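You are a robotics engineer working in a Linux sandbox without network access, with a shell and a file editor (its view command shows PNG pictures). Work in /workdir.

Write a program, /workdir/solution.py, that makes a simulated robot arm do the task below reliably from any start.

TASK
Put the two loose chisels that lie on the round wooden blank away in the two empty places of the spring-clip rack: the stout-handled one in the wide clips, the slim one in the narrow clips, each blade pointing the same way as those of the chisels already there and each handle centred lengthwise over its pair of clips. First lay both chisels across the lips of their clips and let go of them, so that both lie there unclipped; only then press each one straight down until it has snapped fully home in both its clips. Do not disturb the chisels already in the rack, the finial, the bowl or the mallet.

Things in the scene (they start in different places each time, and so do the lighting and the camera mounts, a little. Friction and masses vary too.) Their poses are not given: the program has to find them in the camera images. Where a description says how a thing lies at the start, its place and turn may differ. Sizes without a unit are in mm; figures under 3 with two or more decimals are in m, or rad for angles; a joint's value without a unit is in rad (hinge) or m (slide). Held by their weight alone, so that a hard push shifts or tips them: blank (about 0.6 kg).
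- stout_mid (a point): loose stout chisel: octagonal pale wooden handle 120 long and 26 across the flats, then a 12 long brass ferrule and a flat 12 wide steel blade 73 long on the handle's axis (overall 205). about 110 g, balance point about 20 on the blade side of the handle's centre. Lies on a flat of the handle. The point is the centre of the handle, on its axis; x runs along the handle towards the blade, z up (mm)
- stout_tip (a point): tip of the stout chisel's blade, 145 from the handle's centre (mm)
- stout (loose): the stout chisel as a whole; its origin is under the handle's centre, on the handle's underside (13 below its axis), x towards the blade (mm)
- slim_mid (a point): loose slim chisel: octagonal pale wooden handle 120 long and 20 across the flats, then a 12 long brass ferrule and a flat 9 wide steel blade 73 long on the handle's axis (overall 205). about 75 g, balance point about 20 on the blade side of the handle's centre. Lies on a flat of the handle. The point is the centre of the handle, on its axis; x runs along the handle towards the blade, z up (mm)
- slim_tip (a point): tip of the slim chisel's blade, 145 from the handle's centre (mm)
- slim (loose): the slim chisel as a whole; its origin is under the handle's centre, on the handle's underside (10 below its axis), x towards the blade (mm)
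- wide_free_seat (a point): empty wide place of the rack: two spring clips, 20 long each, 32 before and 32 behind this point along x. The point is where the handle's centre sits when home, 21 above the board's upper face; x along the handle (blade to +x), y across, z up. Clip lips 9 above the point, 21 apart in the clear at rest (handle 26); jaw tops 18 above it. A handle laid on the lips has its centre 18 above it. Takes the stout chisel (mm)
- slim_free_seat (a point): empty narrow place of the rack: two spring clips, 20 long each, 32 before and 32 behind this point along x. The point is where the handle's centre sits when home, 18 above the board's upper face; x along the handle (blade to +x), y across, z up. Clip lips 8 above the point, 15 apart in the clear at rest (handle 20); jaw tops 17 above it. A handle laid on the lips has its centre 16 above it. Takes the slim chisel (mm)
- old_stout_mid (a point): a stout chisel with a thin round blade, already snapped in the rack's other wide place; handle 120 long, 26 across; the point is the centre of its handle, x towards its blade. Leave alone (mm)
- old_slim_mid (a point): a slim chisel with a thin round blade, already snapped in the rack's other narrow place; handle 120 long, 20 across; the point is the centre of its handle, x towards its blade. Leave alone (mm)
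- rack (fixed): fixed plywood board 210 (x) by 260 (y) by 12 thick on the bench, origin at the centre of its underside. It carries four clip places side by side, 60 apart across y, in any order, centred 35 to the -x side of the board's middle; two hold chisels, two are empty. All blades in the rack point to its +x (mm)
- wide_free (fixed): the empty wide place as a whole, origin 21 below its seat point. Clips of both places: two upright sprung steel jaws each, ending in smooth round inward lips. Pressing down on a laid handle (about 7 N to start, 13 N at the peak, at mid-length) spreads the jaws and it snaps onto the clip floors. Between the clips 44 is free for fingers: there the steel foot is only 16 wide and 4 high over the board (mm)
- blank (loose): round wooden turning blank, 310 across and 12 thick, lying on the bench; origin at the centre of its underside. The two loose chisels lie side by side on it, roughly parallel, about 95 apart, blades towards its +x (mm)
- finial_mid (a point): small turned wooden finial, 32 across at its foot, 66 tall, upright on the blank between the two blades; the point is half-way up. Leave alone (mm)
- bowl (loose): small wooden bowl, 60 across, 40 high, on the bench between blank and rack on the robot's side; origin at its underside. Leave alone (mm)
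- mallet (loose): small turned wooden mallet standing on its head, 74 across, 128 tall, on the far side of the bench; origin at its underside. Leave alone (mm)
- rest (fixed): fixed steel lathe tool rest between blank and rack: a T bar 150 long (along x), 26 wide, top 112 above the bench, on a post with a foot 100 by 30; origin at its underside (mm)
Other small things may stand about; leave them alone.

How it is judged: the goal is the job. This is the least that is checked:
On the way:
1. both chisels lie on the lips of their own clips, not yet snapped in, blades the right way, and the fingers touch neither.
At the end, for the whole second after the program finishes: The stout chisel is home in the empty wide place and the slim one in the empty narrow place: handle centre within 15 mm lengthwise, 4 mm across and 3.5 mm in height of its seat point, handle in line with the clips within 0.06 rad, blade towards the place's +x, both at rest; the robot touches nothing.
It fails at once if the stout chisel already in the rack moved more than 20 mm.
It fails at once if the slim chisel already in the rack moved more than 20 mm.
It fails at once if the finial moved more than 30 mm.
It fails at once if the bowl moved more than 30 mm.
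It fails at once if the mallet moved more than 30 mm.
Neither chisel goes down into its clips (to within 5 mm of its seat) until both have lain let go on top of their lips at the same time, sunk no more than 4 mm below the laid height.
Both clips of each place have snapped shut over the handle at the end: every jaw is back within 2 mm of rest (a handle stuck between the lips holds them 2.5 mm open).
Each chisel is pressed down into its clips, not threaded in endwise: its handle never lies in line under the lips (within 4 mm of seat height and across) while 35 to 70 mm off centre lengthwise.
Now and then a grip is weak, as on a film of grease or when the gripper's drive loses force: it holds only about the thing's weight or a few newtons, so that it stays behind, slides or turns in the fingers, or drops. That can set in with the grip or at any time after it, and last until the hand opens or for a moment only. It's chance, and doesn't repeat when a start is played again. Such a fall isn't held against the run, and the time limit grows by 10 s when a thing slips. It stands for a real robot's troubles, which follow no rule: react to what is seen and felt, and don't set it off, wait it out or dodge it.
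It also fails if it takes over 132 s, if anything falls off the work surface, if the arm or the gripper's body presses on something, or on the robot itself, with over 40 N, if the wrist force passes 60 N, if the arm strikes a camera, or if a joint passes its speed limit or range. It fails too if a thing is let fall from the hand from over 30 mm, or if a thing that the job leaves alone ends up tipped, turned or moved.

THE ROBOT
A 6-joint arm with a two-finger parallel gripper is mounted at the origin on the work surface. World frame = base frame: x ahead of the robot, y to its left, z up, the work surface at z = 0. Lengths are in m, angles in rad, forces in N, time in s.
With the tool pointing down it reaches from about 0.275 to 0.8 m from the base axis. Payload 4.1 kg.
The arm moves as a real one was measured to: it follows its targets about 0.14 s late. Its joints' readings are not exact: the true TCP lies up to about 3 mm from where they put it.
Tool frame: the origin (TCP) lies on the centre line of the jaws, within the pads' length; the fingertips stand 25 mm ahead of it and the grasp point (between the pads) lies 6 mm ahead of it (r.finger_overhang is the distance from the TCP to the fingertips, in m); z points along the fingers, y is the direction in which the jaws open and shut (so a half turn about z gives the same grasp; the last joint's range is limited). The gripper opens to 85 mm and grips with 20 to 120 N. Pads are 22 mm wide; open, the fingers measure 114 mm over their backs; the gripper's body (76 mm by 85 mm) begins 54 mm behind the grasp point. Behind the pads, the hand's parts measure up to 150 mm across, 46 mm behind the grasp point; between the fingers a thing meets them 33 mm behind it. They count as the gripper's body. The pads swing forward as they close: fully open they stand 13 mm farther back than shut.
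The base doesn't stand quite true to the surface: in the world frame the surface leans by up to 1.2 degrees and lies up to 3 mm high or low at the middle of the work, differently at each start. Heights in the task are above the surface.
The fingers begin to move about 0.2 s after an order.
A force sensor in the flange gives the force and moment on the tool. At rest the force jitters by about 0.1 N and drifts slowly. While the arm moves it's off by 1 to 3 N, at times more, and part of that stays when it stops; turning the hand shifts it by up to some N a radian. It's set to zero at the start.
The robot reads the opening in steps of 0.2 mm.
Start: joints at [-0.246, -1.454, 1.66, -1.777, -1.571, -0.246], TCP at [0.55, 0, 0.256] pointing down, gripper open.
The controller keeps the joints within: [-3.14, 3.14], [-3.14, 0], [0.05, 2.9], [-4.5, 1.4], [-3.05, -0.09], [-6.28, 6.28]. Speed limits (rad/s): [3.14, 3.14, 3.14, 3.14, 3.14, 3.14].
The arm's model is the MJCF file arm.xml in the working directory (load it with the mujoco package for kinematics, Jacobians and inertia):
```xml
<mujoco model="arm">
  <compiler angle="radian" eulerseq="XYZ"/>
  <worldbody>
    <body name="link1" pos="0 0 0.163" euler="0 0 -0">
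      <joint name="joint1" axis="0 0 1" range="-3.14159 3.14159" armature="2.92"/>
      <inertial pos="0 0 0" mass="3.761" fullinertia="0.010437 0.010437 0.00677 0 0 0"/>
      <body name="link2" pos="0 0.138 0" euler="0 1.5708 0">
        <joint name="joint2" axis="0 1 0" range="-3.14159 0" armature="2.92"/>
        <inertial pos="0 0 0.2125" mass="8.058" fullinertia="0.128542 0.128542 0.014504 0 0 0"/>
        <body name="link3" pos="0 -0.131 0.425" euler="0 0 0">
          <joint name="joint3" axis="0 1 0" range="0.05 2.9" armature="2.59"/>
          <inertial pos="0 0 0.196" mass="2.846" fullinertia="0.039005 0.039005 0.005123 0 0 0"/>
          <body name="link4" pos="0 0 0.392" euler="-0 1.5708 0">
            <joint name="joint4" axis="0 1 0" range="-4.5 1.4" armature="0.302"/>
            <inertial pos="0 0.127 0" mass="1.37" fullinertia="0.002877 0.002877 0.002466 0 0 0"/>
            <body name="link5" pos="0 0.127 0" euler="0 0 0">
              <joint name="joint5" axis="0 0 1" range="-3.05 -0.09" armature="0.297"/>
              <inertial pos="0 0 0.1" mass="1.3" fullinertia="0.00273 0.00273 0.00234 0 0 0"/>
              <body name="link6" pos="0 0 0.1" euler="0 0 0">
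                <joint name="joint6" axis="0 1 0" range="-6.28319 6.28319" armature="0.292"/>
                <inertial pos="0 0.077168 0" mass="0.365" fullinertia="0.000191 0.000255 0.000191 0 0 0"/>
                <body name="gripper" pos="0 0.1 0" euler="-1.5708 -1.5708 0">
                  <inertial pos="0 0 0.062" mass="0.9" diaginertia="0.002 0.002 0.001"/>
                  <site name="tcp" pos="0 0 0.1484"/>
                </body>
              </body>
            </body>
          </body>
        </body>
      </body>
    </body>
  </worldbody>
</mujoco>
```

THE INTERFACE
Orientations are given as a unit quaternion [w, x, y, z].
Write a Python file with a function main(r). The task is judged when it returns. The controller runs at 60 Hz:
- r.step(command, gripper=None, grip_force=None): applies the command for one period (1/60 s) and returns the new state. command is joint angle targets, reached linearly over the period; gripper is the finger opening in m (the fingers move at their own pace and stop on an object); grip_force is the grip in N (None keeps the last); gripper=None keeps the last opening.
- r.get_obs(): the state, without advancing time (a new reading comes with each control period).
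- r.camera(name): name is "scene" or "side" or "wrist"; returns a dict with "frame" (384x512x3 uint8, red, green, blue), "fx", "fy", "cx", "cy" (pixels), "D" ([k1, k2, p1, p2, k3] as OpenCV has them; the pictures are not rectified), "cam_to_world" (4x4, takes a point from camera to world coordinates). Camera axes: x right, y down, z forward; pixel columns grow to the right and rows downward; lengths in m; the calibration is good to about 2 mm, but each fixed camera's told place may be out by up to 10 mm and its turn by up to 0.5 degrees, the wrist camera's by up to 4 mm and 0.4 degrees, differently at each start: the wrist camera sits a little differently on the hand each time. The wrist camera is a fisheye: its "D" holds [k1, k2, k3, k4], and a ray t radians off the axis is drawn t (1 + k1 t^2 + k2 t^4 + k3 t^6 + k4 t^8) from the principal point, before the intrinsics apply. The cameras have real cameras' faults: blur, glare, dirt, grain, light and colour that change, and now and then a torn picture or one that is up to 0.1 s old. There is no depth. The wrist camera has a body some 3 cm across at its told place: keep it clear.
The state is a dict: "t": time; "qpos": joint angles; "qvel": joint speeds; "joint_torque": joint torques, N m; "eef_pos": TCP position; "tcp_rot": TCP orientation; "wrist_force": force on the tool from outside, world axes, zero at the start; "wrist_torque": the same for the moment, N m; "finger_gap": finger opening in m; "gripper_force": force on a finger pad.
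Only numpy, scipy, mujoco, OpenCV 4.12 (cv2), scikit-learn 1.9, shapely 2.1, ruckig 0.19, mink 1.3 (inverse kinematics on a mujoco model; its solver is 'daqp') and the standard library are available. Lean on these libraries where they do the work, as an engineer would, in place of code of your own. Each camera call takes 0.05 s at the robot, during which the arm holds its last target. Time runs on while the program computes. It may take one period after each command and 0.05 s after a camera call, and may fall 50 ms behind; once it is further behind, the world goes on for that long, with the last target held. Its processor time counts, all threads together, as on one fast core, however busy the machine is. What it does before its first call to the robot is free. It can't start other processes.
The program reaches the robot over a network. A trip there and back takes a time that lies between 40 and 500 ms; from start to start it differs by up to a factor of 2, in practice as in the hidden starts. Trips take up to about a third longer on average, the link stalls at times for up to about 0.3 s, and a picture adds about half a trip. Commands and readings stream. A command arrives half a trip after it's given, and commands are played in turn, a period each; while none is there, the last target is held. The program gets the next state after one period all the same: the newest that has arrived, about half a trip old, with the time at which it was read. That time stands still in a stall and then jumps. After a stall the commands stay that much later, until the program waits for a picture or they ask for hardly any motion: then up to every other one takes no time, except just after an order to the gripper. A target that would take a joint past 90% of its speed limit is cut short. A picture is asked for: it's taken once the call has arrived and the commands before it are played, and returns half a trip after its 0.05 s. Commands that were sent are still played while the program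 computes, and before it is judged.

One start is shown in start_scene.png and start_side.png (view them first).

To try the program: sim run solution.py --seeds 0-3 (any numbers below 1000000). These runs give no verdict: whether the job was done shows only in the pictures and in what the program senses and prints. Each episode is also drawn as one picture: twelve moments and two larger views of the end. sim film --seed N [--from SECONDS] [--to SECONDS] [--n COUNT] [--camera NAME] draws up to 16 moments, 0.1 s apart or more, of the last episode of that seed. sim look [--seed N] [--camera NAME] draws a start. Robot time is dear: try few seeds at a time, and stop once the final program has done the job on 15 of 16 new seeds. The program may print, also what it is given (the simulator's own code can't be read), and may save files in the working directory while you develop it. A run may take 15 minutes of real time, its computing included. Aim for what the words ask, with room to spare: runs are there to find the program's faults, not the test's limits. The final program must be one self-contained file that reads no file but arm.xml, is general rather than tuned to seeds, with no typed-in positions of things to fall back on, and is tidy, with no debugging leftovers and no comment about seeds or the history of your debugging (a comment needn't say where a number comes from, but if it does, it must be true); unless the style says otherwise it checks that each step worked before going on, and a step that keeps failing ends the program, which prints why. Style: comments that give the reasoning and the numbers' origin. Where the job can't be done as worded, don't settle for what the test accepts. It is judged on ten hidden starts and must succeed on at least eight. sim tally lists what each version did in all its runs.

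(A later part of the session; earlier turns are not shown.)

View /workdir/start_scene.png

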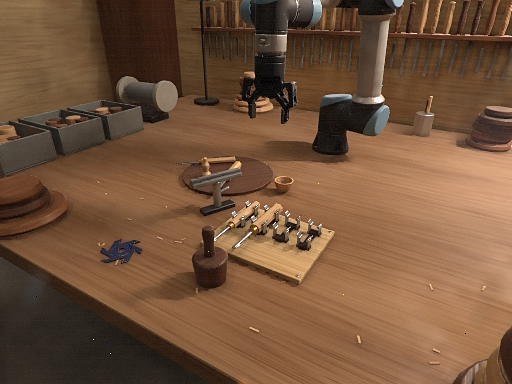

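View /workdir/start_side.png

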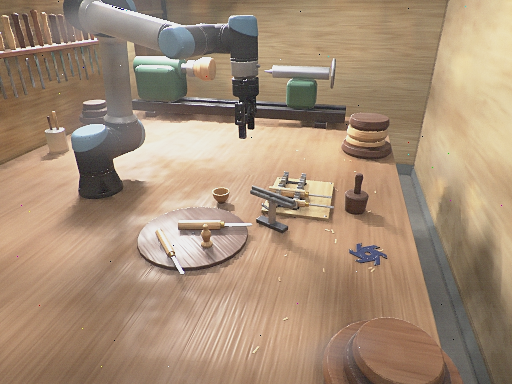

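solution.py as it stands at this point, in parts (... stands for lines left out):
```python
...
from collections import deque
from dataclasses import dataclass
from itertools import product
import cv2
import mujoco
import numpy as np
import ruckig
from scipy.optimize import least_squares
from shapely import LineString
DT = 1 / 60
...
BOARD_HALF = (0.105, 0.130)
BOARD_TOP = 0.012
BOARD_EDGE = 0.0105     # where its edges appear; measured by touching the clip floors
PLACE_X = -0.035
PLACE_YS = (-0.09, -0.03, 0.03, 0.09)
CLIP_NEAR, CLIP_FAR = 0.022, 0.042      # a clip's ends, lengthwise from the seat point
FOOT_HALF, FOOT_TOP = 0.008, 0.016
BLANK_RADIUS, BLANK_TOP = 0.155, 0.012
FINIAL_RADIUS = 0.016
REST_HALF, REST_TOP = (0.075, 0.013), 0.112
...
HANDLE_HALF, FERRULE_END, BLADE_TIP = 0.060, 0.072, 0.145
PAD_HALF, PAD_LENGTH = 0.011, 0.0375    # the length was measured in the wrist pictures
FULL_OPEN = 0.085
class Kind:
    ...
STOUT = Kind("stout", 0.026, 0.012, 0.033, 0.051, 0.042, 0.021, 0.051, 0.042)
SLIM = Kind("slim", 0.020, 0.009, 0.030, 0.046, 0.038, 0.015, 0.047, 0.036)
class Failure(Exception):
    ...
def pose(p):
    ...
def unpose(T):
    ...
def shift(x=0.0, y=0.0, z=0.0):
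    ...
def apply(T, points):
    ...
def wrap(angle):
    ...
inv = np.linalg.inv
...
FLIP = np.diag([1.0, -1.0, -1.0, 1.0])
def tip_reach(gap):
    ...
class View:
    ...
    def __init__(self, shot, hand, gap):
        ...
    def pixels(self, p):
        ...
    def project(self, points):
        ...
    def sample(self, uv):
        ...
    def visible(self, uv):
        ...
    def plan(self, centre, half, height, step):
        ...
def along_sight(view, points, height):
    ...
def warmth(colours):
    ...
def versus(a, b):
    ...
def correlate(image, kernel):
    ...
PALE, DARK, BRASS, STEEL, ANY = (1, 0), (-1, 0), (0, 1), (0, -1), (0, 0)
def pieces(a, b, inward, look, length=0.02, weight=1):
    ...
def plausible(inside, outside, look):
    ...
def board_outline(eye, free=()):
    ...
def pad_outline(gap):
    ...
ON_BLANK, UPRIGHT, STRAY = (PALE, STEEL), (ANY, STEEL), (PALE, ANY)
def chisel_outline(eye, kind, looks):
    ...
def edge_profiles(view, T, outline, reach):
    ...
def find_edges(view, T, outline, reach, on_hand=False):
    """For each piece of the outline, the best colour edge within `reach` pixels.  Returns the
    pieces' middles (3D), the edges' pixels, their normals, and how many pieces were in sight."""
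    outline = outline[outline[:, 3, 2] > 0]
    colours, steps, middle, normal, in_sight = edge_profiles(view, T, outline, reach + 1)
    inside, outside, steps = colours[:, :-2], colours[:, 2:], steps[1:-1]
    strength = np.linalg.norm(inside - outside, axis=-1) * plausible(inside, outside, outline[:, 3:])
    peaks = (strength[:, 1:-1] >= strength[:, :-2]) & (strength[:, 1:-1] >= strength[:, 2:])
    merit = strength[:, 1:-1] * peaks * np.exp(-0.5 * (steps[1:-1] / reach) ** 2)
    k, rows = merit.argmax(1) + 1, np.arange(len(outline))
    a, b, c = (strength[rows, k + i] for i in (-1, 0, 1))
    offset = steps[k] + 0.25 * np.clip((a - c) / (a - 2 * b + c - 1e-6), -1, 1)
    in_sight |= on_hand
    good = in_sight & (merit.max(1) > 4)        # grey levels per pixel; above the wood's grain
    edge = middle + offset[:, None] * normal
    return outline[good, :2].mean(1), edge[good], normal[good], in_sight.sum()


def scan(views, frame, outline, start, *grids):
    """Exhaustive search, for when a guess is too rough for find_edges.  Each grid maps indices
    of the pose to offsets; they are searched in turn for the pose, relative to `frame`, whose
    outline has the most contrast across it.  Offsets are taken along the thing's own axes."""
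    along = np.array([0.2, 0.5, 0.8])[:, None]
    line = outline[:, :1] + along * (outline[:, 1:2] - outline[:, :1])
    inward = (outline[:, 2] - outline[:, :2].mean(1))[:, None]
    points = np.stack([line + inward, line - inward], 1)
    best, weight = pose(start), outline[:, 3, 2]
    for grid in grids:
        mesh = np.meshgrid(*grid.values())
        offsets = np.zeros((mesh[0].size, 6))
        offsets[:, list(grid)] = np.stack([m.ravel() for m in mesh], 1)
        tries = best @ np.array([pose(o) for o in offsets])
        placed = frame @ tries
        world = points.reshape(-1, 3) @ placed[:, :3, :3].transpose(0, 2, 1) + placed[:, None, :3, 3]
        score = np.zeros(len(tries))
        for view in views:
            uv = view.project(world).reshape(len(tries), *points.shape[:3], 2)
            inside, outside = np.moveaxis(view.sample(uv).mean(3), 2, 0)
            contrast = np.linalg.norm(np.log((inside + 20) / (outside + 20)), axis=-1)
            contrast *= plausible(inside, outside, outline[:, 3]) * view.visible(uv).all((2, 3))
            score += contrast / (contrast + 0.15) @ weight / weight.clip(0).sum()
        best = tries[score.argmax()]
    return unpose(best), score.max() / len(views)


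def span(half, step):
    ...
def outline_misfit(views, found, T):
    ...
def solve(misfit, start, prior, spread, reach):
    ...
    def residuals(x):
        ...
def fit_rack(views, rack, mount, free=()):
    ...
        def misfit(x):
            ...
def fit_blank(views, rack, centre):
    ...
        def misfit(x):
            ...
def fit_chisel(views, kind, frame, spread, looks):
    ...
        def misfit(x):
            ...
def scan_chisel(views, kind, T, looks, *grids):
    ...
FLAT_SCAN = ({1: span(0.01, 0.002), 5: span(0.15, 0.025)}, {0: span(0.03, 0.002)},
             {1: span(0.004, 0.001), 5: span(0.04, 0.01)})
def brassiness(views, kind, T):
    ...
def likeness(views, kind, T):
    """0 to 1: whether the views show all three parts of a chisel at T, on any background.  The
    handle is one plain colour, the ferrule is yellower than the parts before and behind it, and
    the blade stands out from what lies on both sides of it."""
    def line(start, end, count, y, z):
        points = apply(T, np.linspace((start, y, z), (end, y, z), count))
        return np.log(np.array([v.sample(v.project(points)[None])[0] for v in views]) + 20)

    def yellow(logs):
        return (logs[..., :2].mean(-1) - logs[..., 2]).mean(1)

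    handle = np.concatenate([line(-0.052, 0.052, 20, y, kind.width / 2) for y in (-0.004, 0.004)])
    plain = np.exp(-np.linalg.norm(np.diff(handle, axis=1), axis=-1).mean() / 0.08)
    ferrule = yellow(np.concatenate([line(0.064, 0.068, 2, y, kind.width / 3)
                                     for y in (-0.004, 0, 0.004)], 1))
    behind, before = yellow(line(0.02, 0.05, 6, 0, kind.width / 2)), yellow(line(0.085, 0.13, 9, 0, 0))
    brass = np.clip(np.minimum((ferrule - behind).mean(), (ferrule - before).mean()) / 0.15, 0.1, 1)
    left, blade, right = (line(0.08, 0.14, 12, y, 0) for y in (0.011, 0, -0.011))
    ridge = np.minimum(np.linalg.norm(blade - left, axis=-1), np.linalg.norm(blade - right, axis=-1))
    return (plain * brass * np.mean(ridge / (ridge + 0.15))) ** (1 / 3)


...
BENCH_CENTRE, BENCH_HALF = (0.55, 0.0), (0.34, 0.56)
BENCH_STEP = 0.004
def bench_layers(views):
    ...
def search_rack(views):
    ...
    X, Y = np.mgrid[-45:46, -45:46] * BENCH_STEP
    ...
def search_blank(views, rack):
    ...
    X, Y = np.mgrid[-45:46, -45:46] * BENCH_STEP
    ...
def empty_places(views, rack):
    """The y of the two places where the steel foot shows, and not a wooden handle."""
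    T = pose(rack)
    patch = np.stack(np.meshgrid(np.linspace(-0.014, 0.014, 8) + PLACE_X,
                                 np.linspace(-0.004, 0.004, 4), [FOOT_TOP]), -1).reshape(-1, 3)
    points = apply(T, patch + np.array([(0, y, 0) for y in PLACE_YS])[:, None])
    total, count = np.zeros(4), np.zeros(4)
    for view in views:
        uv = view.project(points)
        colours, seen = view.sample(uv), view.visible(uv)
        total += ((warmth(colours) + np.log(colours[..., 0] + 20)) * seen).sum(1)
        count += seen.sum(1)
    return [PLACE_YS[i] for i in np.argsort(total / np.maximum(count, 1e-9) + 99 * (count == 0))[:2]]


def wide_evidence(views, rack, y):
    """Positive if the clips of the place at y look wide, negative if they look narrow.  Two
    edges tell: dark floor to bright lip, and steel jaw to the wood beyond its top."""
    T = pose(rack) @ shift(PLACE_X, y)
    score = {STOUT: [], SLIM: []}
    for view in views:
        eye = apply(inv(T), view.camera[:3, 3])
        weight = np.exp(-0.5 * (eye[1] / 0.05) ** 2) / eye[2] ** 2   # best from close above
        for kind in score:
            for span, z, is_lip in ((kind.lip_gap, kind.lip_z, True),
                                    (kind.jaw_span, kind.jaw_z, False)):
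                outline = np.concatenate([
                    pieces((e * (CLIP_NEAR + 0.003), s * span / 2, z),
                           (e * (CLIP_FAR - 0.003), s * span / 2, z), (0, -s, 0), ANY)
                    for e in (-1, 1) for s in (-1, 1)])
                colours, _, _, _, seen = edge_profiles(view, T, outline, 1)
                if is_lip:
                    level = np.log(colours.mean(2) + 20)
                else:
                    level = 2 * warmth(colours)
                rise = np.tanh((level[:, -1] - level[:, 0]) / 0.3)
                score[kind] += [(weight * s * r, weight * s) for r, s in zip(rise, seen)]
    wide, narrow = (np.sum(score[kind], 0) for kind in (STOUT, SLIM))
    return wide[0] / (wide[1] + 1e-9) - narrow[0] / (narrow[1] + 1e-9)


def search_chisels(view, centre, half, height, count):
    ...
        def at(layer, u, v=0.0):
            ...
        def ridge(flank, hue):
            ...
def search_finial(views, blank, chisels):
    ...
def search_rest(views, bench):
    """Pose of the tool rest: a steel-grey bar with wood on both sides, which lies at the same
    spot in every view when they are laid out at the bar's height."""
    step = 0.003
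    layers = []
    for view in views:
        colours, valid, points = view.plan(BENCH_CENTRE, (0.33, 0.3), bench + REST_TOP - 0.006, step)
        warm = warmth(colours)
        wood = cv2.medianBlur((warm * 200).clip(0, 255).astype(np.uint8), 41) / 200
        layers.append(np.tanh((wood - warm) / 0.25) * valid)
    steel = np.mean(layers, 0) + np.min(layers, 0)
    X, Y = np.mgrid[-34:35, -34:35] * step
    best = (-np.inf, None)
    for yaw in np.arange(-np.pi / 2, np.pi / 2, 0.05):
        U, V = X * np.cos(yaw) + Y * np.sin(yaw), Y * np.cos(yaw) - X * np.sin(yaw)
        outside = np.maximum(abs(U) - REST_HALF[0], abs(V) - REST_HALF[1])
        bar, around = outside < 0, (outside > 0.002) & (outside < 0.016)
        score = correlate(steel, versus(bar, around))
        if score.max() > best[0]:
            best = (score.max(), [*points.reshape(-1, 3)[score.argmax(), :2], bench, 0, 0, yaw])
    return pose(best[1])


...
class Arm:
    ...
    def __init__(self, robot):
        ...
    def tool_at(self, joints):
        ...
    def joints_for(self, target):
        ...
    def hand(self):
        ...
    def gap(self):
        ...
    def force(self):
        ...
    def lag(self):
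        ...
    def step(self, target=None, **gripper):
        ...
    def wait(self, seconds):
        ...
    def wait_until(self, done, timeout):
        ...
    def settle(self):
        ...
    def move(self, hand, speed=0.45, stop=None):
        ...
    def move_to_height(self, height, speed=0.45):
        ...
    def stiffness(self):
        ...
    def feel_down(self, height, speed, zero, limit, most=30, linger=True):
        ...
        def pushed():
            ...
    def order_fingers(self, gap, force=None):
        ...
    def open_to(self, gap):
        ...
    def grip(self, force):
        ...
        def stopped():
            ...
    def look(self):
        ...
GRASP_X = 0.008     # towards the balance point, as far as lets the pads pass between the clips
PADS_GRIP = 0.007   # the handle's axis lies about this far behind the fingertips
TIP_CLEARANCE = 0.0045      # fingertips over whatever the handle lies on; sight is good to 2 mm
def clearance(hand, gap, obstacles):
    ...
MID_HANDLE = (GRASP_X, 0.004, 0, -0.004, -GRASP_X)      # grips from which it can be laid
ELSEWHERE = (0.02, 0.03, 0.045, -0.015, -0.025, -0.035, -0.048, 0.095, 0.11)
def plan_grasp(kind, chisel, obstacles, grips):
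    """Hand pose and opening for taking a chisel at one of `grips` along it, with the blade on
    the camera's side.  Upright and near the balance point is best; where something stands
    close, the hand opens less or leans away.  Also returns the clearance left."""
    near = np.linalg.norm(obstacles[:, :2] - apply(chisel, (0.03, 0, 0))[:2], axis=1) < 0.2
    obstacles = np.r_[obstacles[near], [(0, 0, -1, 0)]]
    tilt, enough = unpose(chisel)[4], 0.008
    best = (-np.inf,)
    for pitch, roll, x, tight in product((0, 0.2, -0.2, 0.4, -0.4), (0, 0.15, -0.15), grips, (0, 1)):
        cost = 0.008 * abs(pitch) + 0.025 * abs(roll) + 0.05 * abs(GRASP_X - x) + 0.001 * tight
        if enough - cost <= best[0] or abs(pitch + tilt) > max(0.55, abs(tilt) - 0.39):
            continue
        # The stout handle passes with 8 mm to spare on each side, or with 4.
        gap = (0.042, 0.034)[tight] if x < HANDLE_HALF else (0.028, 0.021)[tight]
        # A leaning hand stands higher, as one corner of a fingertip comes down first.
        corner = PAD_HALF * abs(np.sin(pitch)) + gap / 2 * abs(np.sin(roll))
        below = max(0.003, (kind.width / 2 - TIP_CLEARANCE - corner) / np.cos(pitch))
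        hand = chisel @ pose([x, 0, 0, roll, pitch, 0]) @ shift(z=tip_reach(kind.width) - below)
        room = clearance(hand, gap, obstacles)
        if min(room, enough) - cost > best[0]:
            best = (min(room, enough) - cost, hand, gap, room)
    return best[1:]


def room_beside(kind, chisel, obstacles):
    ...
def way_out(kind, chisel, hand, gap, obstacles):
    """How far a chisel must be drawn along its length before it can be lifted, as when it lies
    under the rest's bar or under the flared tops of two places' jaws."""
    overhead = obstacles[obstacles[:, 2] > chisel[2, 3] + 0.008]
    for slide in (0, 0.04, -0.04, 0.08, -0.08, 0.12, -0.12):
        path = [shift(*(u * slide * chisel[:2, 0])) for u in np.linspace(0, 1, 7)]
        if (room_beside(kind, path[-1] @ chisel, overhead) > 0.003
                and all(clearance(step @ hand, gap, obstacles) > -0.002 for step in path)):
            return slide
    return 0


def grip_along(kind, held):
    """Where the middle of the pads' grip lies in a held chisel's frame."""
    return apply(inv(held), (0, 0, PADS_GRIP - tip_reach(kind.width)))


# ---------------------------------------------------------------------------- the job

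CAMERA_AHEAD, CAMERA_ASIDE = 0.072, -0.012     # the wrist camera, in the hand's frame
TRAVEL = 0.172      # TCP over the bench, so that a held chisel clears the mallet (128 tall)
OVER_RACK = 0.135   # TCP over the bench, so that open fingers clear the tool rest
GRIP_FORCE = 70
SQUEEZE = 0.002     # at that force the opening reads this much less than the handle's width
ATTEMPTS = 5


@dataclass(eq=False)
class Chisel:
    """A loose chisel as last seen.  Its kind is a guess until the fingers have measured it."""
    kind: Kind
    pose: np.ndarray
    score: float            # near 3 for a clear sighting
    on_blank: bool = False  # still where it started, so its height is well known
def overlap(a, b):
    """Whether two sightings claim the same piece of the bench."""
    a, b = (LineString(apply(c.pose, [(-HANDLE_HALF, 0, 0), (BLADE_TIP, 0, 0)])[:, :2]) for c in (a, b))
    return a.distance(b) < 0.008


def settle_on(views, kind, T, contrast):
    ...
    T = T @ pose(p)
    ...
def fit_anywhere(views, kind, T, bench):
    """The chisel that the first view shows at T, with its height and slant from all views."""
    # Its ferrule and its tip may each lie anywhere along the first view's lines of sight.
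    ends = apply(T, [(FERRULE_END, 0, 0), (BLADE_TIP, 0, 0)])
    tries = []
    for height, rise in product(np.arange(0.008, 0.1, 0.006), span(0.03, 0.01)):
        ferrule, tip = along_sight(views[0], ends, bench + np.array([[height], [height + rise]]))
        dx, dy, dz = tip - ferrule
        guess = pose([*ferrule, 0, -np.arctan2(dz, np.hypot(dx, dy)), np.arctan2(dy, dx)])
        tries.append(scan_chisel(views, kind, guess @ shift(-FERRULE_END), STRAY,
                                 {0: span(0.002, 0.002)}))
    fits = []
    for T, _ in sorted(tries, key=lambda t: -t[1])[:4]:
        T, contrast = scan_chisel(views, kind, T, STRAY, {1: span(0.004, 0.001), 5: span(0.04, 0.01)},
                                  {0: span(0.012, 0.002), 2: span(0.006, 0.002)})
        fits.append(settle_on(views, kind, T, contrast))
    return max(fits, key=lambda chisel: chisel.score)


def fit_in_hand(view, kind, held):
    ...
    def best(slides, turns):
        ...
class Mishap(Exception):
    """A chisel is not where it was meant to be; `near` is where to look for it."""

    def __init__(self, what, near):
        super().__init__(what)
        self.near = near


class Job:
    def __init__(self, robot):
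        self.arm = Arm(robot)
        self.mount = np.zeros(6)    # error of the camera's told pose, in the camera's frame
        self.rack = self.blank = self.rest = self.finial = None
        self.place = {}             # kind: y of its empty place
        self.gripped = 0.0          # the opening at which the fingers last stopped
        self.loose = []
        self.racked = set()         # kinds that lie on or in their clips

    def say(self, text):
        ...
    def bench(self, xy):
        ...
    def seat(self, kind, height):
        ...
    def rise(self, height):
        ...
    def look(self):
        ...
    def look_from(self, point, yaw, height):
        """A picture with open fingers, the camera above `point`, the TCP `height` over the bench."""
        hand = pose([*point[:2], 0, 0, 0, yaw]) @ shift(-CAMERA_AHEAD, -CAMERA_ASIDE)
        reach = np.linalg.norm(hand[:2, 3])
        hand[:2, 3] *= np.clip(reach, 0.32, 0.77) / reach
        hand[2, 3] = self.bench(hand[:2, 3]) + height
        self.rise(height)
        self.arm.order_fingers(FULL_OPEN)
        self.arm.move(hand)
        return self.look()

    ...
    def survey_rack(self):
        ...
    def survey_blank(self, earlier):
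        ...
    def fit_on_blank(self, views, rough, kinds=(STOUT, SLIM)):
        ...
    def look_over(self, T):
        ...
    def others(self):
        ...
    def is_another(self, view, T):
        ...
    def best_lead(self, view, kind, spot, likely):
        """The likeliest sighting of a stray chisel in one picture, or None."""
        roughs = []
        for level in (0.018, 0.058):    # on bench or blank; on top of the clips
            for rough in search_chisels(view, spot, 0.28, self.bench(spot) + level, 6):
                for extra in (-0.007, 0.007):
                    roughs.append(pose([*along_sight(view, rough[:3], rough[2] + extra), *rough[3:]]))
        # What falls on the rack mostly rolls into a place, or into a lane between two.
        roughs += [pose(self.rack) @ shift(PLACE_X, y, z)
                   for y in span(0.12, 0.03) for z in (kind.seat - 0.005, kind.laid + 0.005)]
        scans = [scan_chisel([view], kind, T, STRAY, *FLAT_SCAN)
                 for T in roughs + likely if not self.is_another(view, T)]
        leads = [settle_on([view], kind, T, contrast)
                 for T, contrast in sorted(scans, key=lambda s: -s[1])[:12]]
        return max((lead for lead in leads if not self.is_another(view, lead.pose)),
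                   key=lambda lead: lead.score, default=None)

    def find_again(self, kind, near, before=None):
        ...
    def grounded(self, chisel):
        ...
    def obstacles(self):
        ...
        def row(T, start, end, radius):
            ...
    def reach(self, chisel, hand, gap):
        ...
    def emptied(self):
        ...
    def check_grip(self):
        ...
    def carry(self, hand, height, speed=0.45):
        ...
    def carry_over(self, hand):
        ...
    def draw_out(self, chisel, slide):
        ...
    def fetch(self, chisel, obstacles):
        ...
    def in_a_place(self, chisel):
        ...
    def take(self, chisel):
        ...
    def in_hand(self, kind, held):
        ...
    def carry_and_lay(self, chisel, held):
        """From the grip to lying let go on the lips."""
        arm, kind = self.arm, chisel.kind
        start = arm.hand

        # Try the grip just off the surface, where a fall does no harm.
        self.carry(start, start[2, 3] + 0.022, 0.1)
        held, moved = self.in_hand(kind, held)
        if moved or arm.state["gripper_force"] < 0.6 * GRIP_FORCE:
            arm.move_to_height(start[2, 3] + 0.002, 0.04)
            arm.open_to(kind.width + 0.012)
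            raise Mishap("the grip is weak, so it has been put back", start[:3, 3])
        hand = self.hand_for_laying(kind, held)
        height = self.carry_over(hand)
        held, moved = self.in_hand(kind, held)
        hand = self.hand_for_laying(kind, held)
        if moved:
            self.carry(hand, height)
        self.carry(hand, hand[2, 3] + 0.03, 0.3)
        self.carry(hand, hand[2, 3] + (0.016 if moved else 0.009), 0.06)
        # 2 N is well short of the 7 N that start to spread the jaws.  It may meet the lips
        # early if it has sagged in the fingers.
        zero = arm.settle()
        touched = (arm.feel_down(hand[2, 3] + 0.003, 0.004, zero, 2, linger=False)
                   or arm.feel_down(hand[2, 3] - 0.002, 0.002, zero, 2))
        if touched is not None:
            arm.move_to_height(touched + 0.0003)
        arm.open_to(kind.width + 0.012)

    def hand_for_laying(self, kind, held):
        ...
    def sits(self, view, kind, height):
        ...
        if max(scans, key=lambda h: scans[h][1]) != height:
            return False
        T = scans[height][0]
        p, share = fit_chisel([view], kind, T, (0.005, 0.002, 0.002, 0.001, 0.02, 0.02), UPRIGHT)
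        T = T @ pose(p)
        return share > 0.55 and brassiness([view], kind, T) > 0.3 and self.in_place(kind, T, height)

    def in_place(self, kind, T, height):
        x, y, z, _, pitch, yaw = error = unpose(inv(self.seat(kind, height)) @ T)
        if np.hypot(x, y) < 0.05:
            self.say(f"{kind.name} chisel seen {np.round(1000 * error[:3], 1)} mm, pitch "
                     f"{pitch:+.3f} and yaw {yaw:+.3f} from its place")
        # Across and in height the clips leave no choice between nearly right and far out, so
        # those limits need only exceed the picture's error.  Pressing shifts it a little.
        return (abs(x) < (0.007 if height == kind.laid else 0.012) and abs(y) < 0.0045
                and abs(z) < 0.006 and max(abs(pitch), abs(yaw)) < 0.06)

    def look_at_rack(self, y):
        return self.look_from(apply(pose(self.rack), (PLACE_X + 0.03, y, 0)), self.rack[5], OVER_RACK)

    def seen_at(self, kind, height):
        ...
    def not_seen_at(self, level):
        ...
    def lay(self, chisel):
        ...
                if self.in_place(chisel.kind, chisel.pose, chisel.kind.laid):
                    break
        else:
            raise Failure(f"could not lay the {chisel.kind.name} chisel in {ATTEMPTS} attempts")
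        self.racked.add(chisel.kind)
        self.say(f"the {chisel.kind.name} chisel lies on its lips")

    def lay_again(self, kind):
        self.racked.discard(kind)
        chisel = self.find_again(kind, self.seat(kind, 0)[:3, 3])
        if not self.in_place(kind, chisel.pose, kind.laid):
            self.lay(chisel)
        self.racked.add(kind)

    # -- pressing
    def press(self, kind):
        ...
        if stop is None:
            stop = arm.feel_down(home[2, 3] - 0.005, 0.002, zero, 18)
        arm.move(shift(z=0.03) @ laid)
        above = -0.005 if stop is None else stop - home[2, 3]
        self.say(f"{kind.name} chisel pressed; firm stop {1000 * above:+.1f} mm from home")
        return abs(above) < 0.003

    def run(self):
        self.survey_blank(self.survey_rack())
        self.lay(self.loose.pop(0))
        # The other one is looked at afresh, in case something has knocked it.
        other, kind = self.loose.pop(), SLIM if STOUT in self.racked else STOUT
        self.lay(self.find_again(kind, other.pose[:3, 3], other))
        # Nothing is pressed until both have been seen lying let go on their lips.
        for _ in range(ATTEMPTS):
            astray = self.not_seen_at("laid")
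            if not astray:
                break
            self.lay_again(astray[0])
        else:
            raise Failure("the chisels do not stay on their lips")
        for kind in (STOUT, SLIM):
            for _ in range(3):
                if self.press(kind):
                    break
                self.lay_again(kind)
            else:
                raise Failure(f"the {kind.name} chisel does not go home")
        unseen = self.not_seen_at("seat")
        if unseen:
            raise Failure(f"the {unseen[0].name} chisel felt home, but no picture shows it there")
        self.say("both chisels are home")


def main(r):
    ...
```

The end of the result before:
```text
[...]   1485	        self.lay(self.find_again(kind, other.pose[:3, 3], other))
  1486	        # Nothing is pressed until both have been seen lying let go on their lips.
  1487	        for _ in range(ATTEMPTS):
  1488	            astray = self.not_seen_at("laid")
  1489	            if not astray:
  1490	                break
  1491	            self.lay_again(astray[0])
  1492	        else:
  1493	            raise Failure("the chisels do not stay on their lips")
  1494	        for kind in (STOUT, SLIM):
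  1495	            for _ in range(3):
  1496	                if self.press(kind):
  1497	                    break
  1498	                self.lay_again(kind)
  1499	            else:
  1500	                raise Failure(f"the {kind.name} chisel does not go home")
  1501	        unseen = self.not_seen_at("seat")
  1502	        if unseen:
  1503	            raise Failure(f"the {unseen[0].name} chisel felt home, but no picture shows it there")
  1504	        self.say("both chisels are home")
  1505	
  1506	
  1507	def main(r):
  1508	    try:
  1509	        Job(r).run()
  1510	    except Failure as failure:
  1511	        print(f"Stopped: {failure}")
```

```bash
cd /workdir && cat > /tmp/ed.py <<'EOF'
s=open('solution.py').read()
def rep(a,b):
    global s
    assert s.count(a)==1,(s.count(a),a)
    s=s.replace(a,b)
rep("""    strength = np.linalg.norm(inside - outside, axis=-1) * plausible(inside, outside, outline[:, 3:])
""","""    strength = np.linalg.norm(inside - outside, axis=-1)
    strength *= plausible(inside, outside, outline[:, 3:])
""")
rep("""        world = points.reshape(-1, 3) @ placed[:, :3, :3].transpose(0, 2, 1) + placed[:, None, :3, 3]
""","""        world = points.reshape(-1, 3) @ placed[:, :3, :3].transpose(0, 2, 1)
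        world += placed[:, None, :3, 3]
""")
rep("""    behind, before = yellow(line(0.02, 0.05, 6, 0, kind.width / 2)), yellow(line(0.085, 0.13, 9, 0, 0))
""","""    behind = yellow(line(0.02, 0.05, 6, 0, kind.width / 2))
    before = yellow(line(0.085, 0.13, 9, 0, 0))
""")
rep("""    ridge = np.minimum(np.linalg.norm(blade - left, axis=-1), np.linalg.norm(blade - right, axis=-1))
""","""    ridge = np.linalg.norm([blade - left, blade - right], axis=-1).min(0)
""")
rep("""    return [PLACE_YS[i] for i in np.argsort(total / np.maximum(count, 1e-9) + 99 * (count == 0))[:2]]
""","""    woodiness = np.where(count > 0, total / np.maximum(count, 1), np.inf)
    return [PLACE_YS[i] for i in np.argsort(woodiness)[:2]]
""")
rep("""            for span, z, is_lip in ((kind.lip_gap, kind.lip_z, True),
                                    (kind.jaw_span, kind.jaw_z, False)):""","""            for width, z, is_lip in ((kind.lip_gap, kind.lip_z, True),
                                     (kind.jaw_span, kind.jaw_z, False)):""")
rep("s * span / 2, z),\n                           (e * (CLIP_FAR - 0.003), s * span / 2, z)","s * width / 2, z),\n                           (e * (CLIP_FAR - 0.003), s * width / 2, z)")
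rep("""    step = 0.003
    layers = []
    for view in views:
        colours, valid, points = view.plan(BENCH_CENTRE, (0.33, 0.3), bench + REST_TOP - 0.006, step)
""","""    step, height = 0.003, bench + REST_TOP - 0.006
    layers = []
    for view in views:
        colours, valid, points = view.plan(BENCH_CENTRE, (0.33, 0.3), height, step)
""")
rep("""    for pitch, roll, x, tight in product((0, 0.2, -0.2, 0.4, -0.4), (0, 0.15, -0.15), grips, (0, 1)):
""","""    pitches, rolls = (0, 0.2, -0.2, 0.4, -0.4), (0, 0.15, -0.15)
    for pitch, roll, x, tight in product(pitches, rolls, grips, (0, 1)):
""")
rep("""    a, b = (LineString(apply(c.pose, [(-HANDLE_HALF, 0, 0), (BLADE_TIP, 0, 0)])[:, :2]) for c in (a, b))
""","""    ends = [(-HANDLE_HALF, 0, 0), (BLADE_TIP, 0, 0)]
    a, b = (LineString(apply(chisel.pose, ends)[:, :2]) for chisel in (a, b))
""")
rep("""        T, contrast = scan_chisel(views, kind, T, STRAY, {1: span(0.004, 0.001), 5: span(0.04, 0.01)},
""","""        T, contrast = scan_chisel(views, kind, T, STRAY, FLAT_SCAN[-1],
""")
rep('''"""A picture with open fingers, the camera above `point`, the TCP `height` over the bench."""''','''"""A picture with open fingers: camera above `point`, TCP `height` over the bench."""''')
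rep("""                    roughs.append(pose([*along_sight(view, rough[:3], rough[2] + extra), *rough[3:]]))
""","""                    centre = along_sight(view, rough[:3], rough[2] + extra)
                    roughs.append(pose([*centre, *rough[3:]]))
""")
rep("""        return self.look_from(apply(pose(self.rack), (PLACE_X + 0.03, y, 0)), self.rack[5], OVER_RACK)
""","""        point = apply(pose(self.rack), (PLACE_X + 0.03, y, 0))
        return self.look_from(point, self.rack[5], OVER_RACK)
""")
rep("# still where it started, so its height is well known","# lies flat on the blank, so its height is well known")
rep("""        of the blank, holding it wherever there is room.\"\"\"""","""        of the blank, holding it wherever there is room.  Ends in a Mishap, as the chisel must
        then be looked for and taken afresh.\"\"\"""")
rep("""    under the rest's bar or under the flared tops of two places' jaws.\"\"\"""","""    under the rest's bar or under the flared tops of two places' jaws.  If no way is clear, it
    is left to the slow trial lift.\"\"\"""")
rep("""    def in_place(self, kind, T, height):
""","""    def in_place(self, kind, T, height):
        \"\"\"Whether a chisel at T is centred on its place, at this height.\"\"\"
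""")
rep("""    def lay_again(self, kind):
""","""    def lay_again(self, kind):
        \"\"\"Look for a chisel that ought to be on its lips, and put it back there if it is not.\"\"\"
""")
rep("""    def run(self):
""","""    def run(self):
        \"\"\"Find everything, lay both chisels, press both home.\"\"\"
""")
rep("""class Job:
""","""class Job:
    \"\"\"The steps of the task, and what has been learnt about the scene so far.\"\"\"

""")
rep("""            arm.move_to_height(start[2, 3] + 0.002, 0.04)
""","""            # It may hang lower than it did, so the last of the way is felt.
            arm.move_to_height(start[2, 3] + 0.008, 0.04)
            arm.feel_down(start[2, 3] + 0.002, 0.008, arm.settle(), 10, linger=False)
""")
open('solution.py','w').write(s)
EOF
python3 /tmp/ed.py && awk 'length>100{print FILENAME": "FNR}' solution.py; python3 -m pyflakes solution.py 2>&1 | head; mkdir -p old && mv part?.py old/; cat harness.py; sim tally | tail -20
```

```text
# development only: records everything the program sees
import sys,pickle,time,traceback; sys.path.insert(0,'/workdir')
import numpy as np
np.set_printoptions(precision=2,suppress=True,linewidth=170)
import solution as S
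class Rec:
    def __init__(s,r): s.r=r; s.log=[]; s.shots=[]; s.job=None
    def get_obs(s): return s.r.get_obs()
    def step(s,q,**k):
        o=s.r.step(q,**k); s.log.append(np.r_[o['t'],s.job.arm.target[:3],o['eef_pos'],o['wrist_force'],o['wrist_torque'],o['finger_gap'],o['gripper_force']])
        if o['t']>s.limit: raise S.Failure('harness time limit')
        return o
    def camera(s,n):
        c=s.r.camera(n); o=s.r.get_obs(); s.shots.append((c,s.job.arm.hand,o['finger_gap'],o['t'])); return c
def run(r,cls=None,limit=129):
    rec=Rec(r); rec.limit=limit; rec.job=job=(cls or S.Job)(rec)
    try: job.run()
    except S.Failure as e: print('Stopped:',e)
    except Exception: print(traceback.format_exc())
    name='data/r_%d.pkl'%(int(time.time()*1000)%10**8); print(name)
    pickle.dump(dict(log=np.array(rec.log),shots=rec.shots,rack=job.rack,mount=job.mount,blank=job.blank,finial=job.finial,rest=job.rest,place={k.name:v for k,v in job.place.items()}),open(name,'wb'))
def main(r): run(r)
version 1, c0.py: 1 runs, on seeds 0; peak wrist force 0 N, highest fall 0 mm, largest shift of a thing to be left alone 0 mm
version 2, c1.py: 5 runs, on seeds 0-1,28-30; peak wrist force 2 N, highest fall 0 mm, largest shift of a thing to be left alone 0 mm
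version 3, dev_touch.py: 2 runs, on seeds 1-2; peak wrist force 26 N, highest fall 0 mm, largest shift of a thing to be left alone 0 mm
version 4, harness.py: 4 runs, on seeds 0,4,8,52; peak wrist force 26 N, highest fall 2 mm, largest shift of a thing to be left alone 0 mm
version 5, dev_short.py: 1 runs, on seeds 0; peak wrist force 7 N, highest fall 0 mm, largest shift of a thing to be left alone 0 mm
version 6, dev_drop.py: 6 runs, on seeds 200-203; peak wrist force 46 N, highest fall 117 mm, largest shift of a thing to be left alone 0 mm
version 7, harness.py: 13 runs, on seeds 0,28-29,37,71,300-307; peak wrist force 72 N, highest fall 1 mm, largest shift of a thing to be left alone 0 mm
version 8, dev_survey.py: 1 runs, on seeds 37; peak wrist force 2 N, highest fall 0 mm, largest shift of a thing to be left alone 0 mm
The program as it stands hasn't run.
```

```bash
cd /workdir && sim run solution.py --seeds 37 && sim run solution.py --seeds 400-403
```

```text
seed 37: ran (73.09 s, 1.69 s of it while the program computed)
  peaks (forces smoothed over 0.04 s; joint_speed as a share of its limit): {'wrist_N': 28.0, 'joint_speed': 0.77}
  printed:
      7.5 s  rack at [ 0.583 -0.311], outline 92% matched; wide place +0.09, narrow -0.03 (margin 0.96)
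     13.2 s  blank at [0.514 0.112], rim 75% matched; chisels' scores 2.9 and 2.7
     18.0 s  holding the slim chisel (55 mm of room)
     30.2 s  slim chisel seen [ 2.  -0.2 -1.2] mm, pitch +0.020 and yaw +0.002 from its place
     30.2 s  the slim chisel lies on its lips
     38.0 s  holding the stout chisel (27 mm of room)
     50.1 s  stout chisel seen [-0.   0.1  0.4] mm, pitch +0.009 and yaw -0.003 from its place
     50.1 s  the stout chisel lies on its lips
     51.3 s  stout chisel seen [ 0.4 -0.2  0.4] mm, pitch +0.014 and yaw -0.003 from its place
     51.3 s  slim chisel seen [ 2.  -0.5 -0.2] mm, pitch -0.002 and yaw -0.002 from its place
     60.8 s  stout chisel pressed; firm stop -0.0 mm from home
     69.6 s  slim chisel pressed; firm stop +0.0 mm from home
     71.5 s  stout chisel seen [ 0.5 -1.1  0.2] mm, pitch +0.001 and yaw +0.007 from its place
     71.5 s  slim chisel seen [1.6 0.2 1.7] mm, pitch +0.003 and yaw -0.003 from its place
     71.5 s  both chisels are home
seed 37 drawn, picture: /workdir/pics/film_34_37.png
1 run
seed 400: ran (71.84 s, 1.72 s of it while the program computed)
  peaks (forces smoothed over 0.04 s; joint_speed as a share of its limit): {'wrist_N': 31.31, 'joint_speed': 0.64}
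  printed:
      6.9 s  rack at [ 0.424 -0.214], outline 96% matched; wide place -0.09, narrow +0.03 (margin 1.18)
     13.2 s  blank at [0.454 0.22 ], rim 98% matched; chisels' scores 2.8 and 2.7
     17.8 s  holding the stout chisel (8 mm of room)
     30.4 s  stout chisel seen [-0.4 -0.2 -0.2] mm, pitch +0.007 and yaw +0.004 from its place
     30.4 s  the stout chisel lies on its lips
     37.8 s  holding the slim chisel (78 mm of room)
     48.7 s  slim chisel seen [ 0.6  0.6 -1.5] mm, pitch +0.023 and yaw +0.010 from its place
     48.7 s  the slim chisel lies on its lips
     49.8 s  stout chisel seen [-0.2 -0.4 -0.3] mm, pitch +0.014 and yaw +0.003 from its place
     49.8 s  slim chisel seen [ 0.6  0.6 -1.4] mm, pitch +0.027 and yaw +0.011 from its place
     59.1 s  stout chisel pressed; firm stop -0.1 mm from home
     68.6 s  slim chisel pressed; firm stop -0.5 mm from home
     70.3 s  stout chisel seen [ 0.1 -0.2 -0.8] mm, pitch +0.006 and yaw +0.001 from its place
     70.3 s  slim chisel seen [0.5 0.5 0.2] mm, pitch +0.015 and yaw +0.002 from its place
     70.3 s  both chisels are home
seed 401: ran (76.96 s, 1.62 s of it while the program computed)
  peaks (forces smoothed over 0.04 s; joint_speed as a share of its limit): {'wrist_N': 30.43, 'joint_speed': 0.56}
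  printed:
      7.3 s  rack at [0.482 0.212], outline 92% matched; wide place +0.03, narrow -0.09 (margin 1.26)
     12.8 s  blank at [ 0.494 -0.308], rim 86% matched; chisels' scores 2.8 and 2.7
     17.8 s  holding the slim chisel (58 mm of room)
     30.8 s  slim chisel seen [ 1.3 -0.3 -0.5] mm, pitch +0.006 and yaw -0.001 from its place
     30.8 s  the slim chisel lies on its lips
     38.4 s  holding the stout chisel (21 mm of room)
     51.7 s  stout chisel seen [ 1.5  1.3 -0.2] mm, pitch +0.003 and yaw -0.004 from its place
     51.7 s  the stout chisel lies on its lips
     52.9 s  stout chisel seen [ 1.2  1.  -0.6] mm, pitch +0.005 and yaw -0.000 from its place
     52.9 s  slim chisel seen [ 1.7 -0.3 -0.7] mm, pitch +0.009 and yaw -0.004 from its place
     62.9 s  stout chisel pressed; firm stop +0.4 mm from home
     72.3 s  slim chisel pressed; firm stop +0.8 mm from home
     74.2 s  stout chisel seen [-0.7  1.8 -0. ] mm, pitch +0.009 and yaw -0.006 from its place
     75.3 s  slim chisel seen [ 0.8  1.2 -0.5] mm, pitch -0.004 and yaw -0.004 from its place
     75.3 s  both chisels are home
seed 402: ran (71.49 s, 1.68 s of it while the program computed)
  peaks (forces smoothed over 0.04 s; joint_speed as a share of its limit): {'wrist_N': 27.6, 'joint_speed': 0.64}
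  printed:
      6.9 s  rack at [ 0.579 -0.169], outline 97% matched; wide place +0.03, narrow +0.09 (margin 1.07)
     11.9 s  blank at [0.55  0.244], rim 84% matched; chisels' scores 2.7 and 2.6
     16.4 s  holding the slim chisel (24 mm of room)
     28.6 s  slim chisel seen [ 1.7  0.1 -0.2] mm, pitch -0.006 and yaw -0.004 from its place
     28.6 s  the slim chisel lies on its lips
     36.5 s  holding the stout chisel (73 mm of room)
     49.2 s  stout chisel seen [ 1.5 -0.  -0.1] mm, pitch +0.010 and yaw -0.002 from its place
     49.2 s  the stout chisel lies on its lips
     50.6 s  stout chisel seen [1.2 0.2 0.3] mm, pitch +0.004 and yaw +0.003 from its place
     50.6 s  slim chisel seen [1.5 0.  0.1] mm, pitch -0.002 and yaw -0.001 from its place
     59.7 s  stout chisel pressed; firm stop +0.3 mm from home
     68.2 s  slim chisel pressed; firm stop +0.2 mm from home
     70.0 s  stout chisel seen [ 0.5  0.3 -0.7] mm, pitch +0.012 and yaw -0.002 from its place
     70.0 s  slim chisel seen [-0.1  0.2 -0.4] mm, pitch -0.009 and yaw +0.004 from its place
     70.0 s  both chisels are home
seed 403: ran (22.32 s, 3.38 s of it while the program computed)
  peaks (forces smoothed over 0.04 s; joint_speed as a share of its limit): {'wrist_N': 1.83, 'joint_speed': 0.71}
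  printed:
      7.8 s  rack at [ 0.456 -0.334], outline 92% matched; wide place -0.03, narrow +0.09 (margin 1.10)
    Stopped: cannot find two chisels on the blank
seed 400 drawn, picture: /workdir/pics/film_38_400.png
seed 401 drawn, picture: /workdir/pics/film_38_401.png
seed 402 drawn, picture: /workdir/pics/film_38_402.png
seed 403 drawn, picture: /workdir/pics/film_38_403.png
4 run
```

View /workdir/pics/film_38_403.png

```bash
cd /workdir && cat dev_survey.py ov.py sheet.py; sim run dev_survey.py --seeds 403
```

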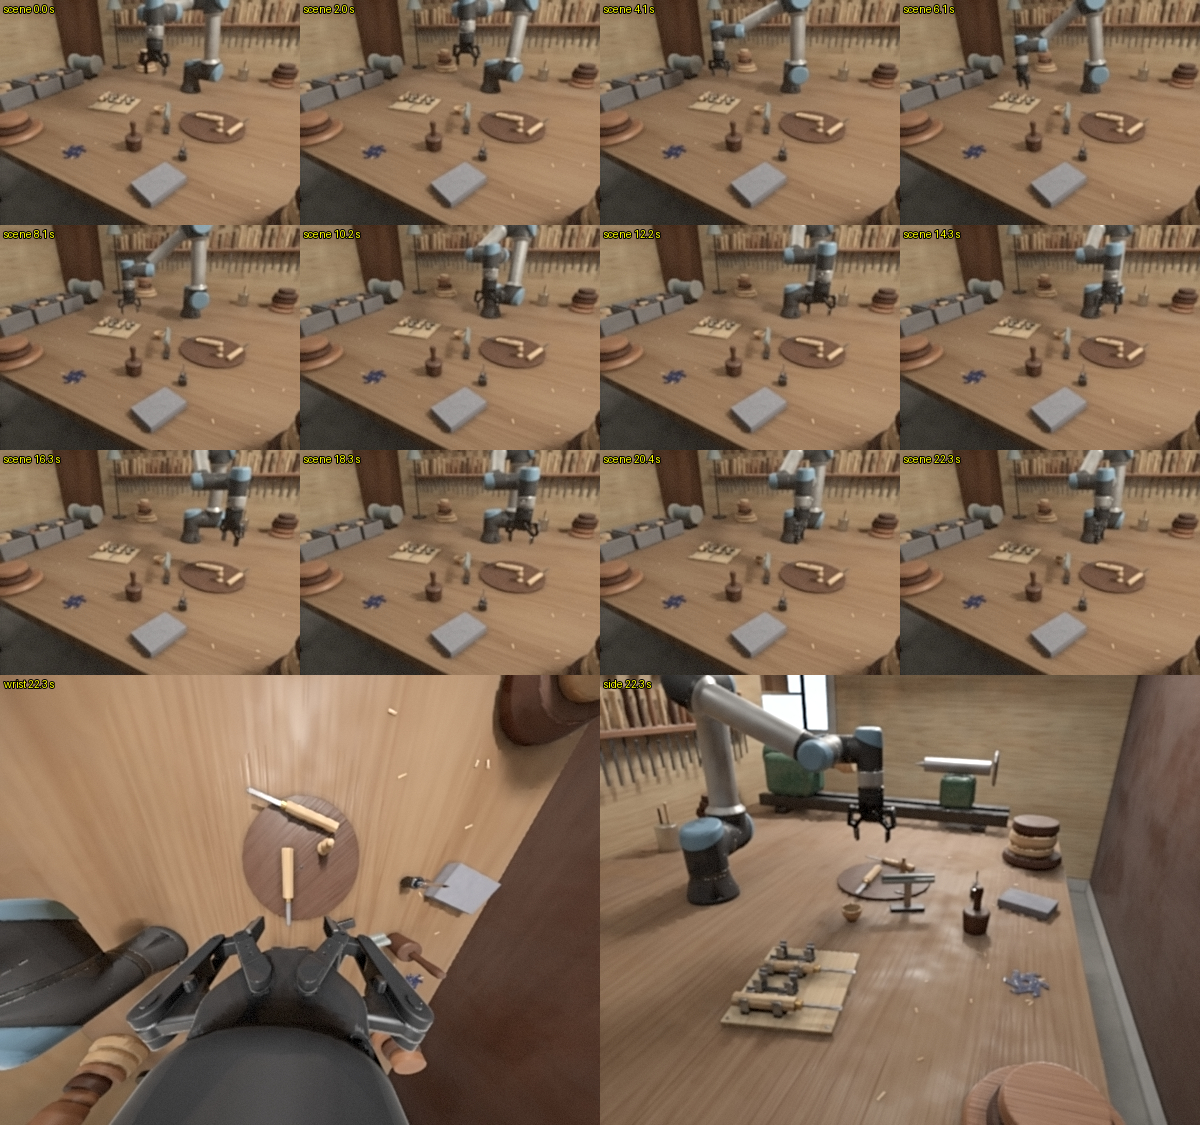

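```text
import sys; sys.path.insert(0,'/workdir')
from harness import *
class J(S.Job):
    def lay(s,c):
        print([(x.kind.name,S.unpose(x.pose),round(x.score,2)) for x in [c]+s.loose], s.finial, S.unpose(s.rest)); raise S.Failure('survey only')
def main(r): run(r,J)
import pickle,numpy as np,cv2
from solution import *
np.set_printoptions(precision=2,suppress=True,linewidth=170)
def load(f):
    d=pickle.load(open(f if '/' in f else f'data/r_{f}.pkl','rb')); V=[View(c,h,g) for c,h,g,t in d['shots']]
    for v,s in zip(V,d['shots']): v.camera=v.told@pose(d['mount']); v.t=s[3]; v.raw=s[0]['frame']
    return d,V
def crop(v,box,K): return cv2.resize(v.raw[box[1]:box[3],box[0]:box[2],::-1],None,fx=K,fy=K,interpolation=cv2.INTER_CUBIC)
def draw(im,v,T,k,K,box,col=(0,0,255)):
    out=chisel_outline(apply(inv(T),v.camera[:3,3]),k,STRAY)
    for a,b in (v.project(apply(T,out[:,:2]))-box[:2]+.5)*K: cv2.line(im,tuple(a.round().astype(int)),tuple(b.round().astype(int)),col,1)
def job(d):
    j=Job.__new__(Job); j.rack,j.mount,j.blank,j.finial,j.rest=d['rack'],d['mount'],d['blank'],d['finial'],d.get('rest')
    j.place={STOUT:d['place']['stout'],SLIM:d['place']['slim']}; j.loose=[]; j.racked=set(); j.say=print; return j
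from ov import *; import sys
d,V=load(sys.argv[1]); idx=[int(i) for i in sys.argv[2:]] or range(len(V)); ims=[]
for i in idx:
    im=crop(V[i],[140,40,370,270],2.1); cv2.putText(im,f'{i} t={V[i].t:.1f}',(5,20),0,.7,(0,0,255),2); ims.append(im)
while len(ims)%4: ims.append(ims[0]*0)
cv2.imwrite('m.png',np.vstack([np.hstack(ims[i:i+4]) for i in range(0,len(ims),4)]))
seed 403: ran (22.31 s, 3.34 s of it while the program computed)
  peaks (forces smoothed over 0.04 s; joint_speed as a share of its limit): {'wrist_N': 1.84, 'joint_speed': 0.71}
  printed:
      7.8 s  rack at [ 0.46 -0.33], outline 92% matched; wide place -0.03, narrow +0.09 (margin 1.11)
    Stopped: cannot find two chisels on the blank
    data/r_25525818.pkl
seed 403 drawn, picture: /workdir/pics/film_39_403.png
1 run
```

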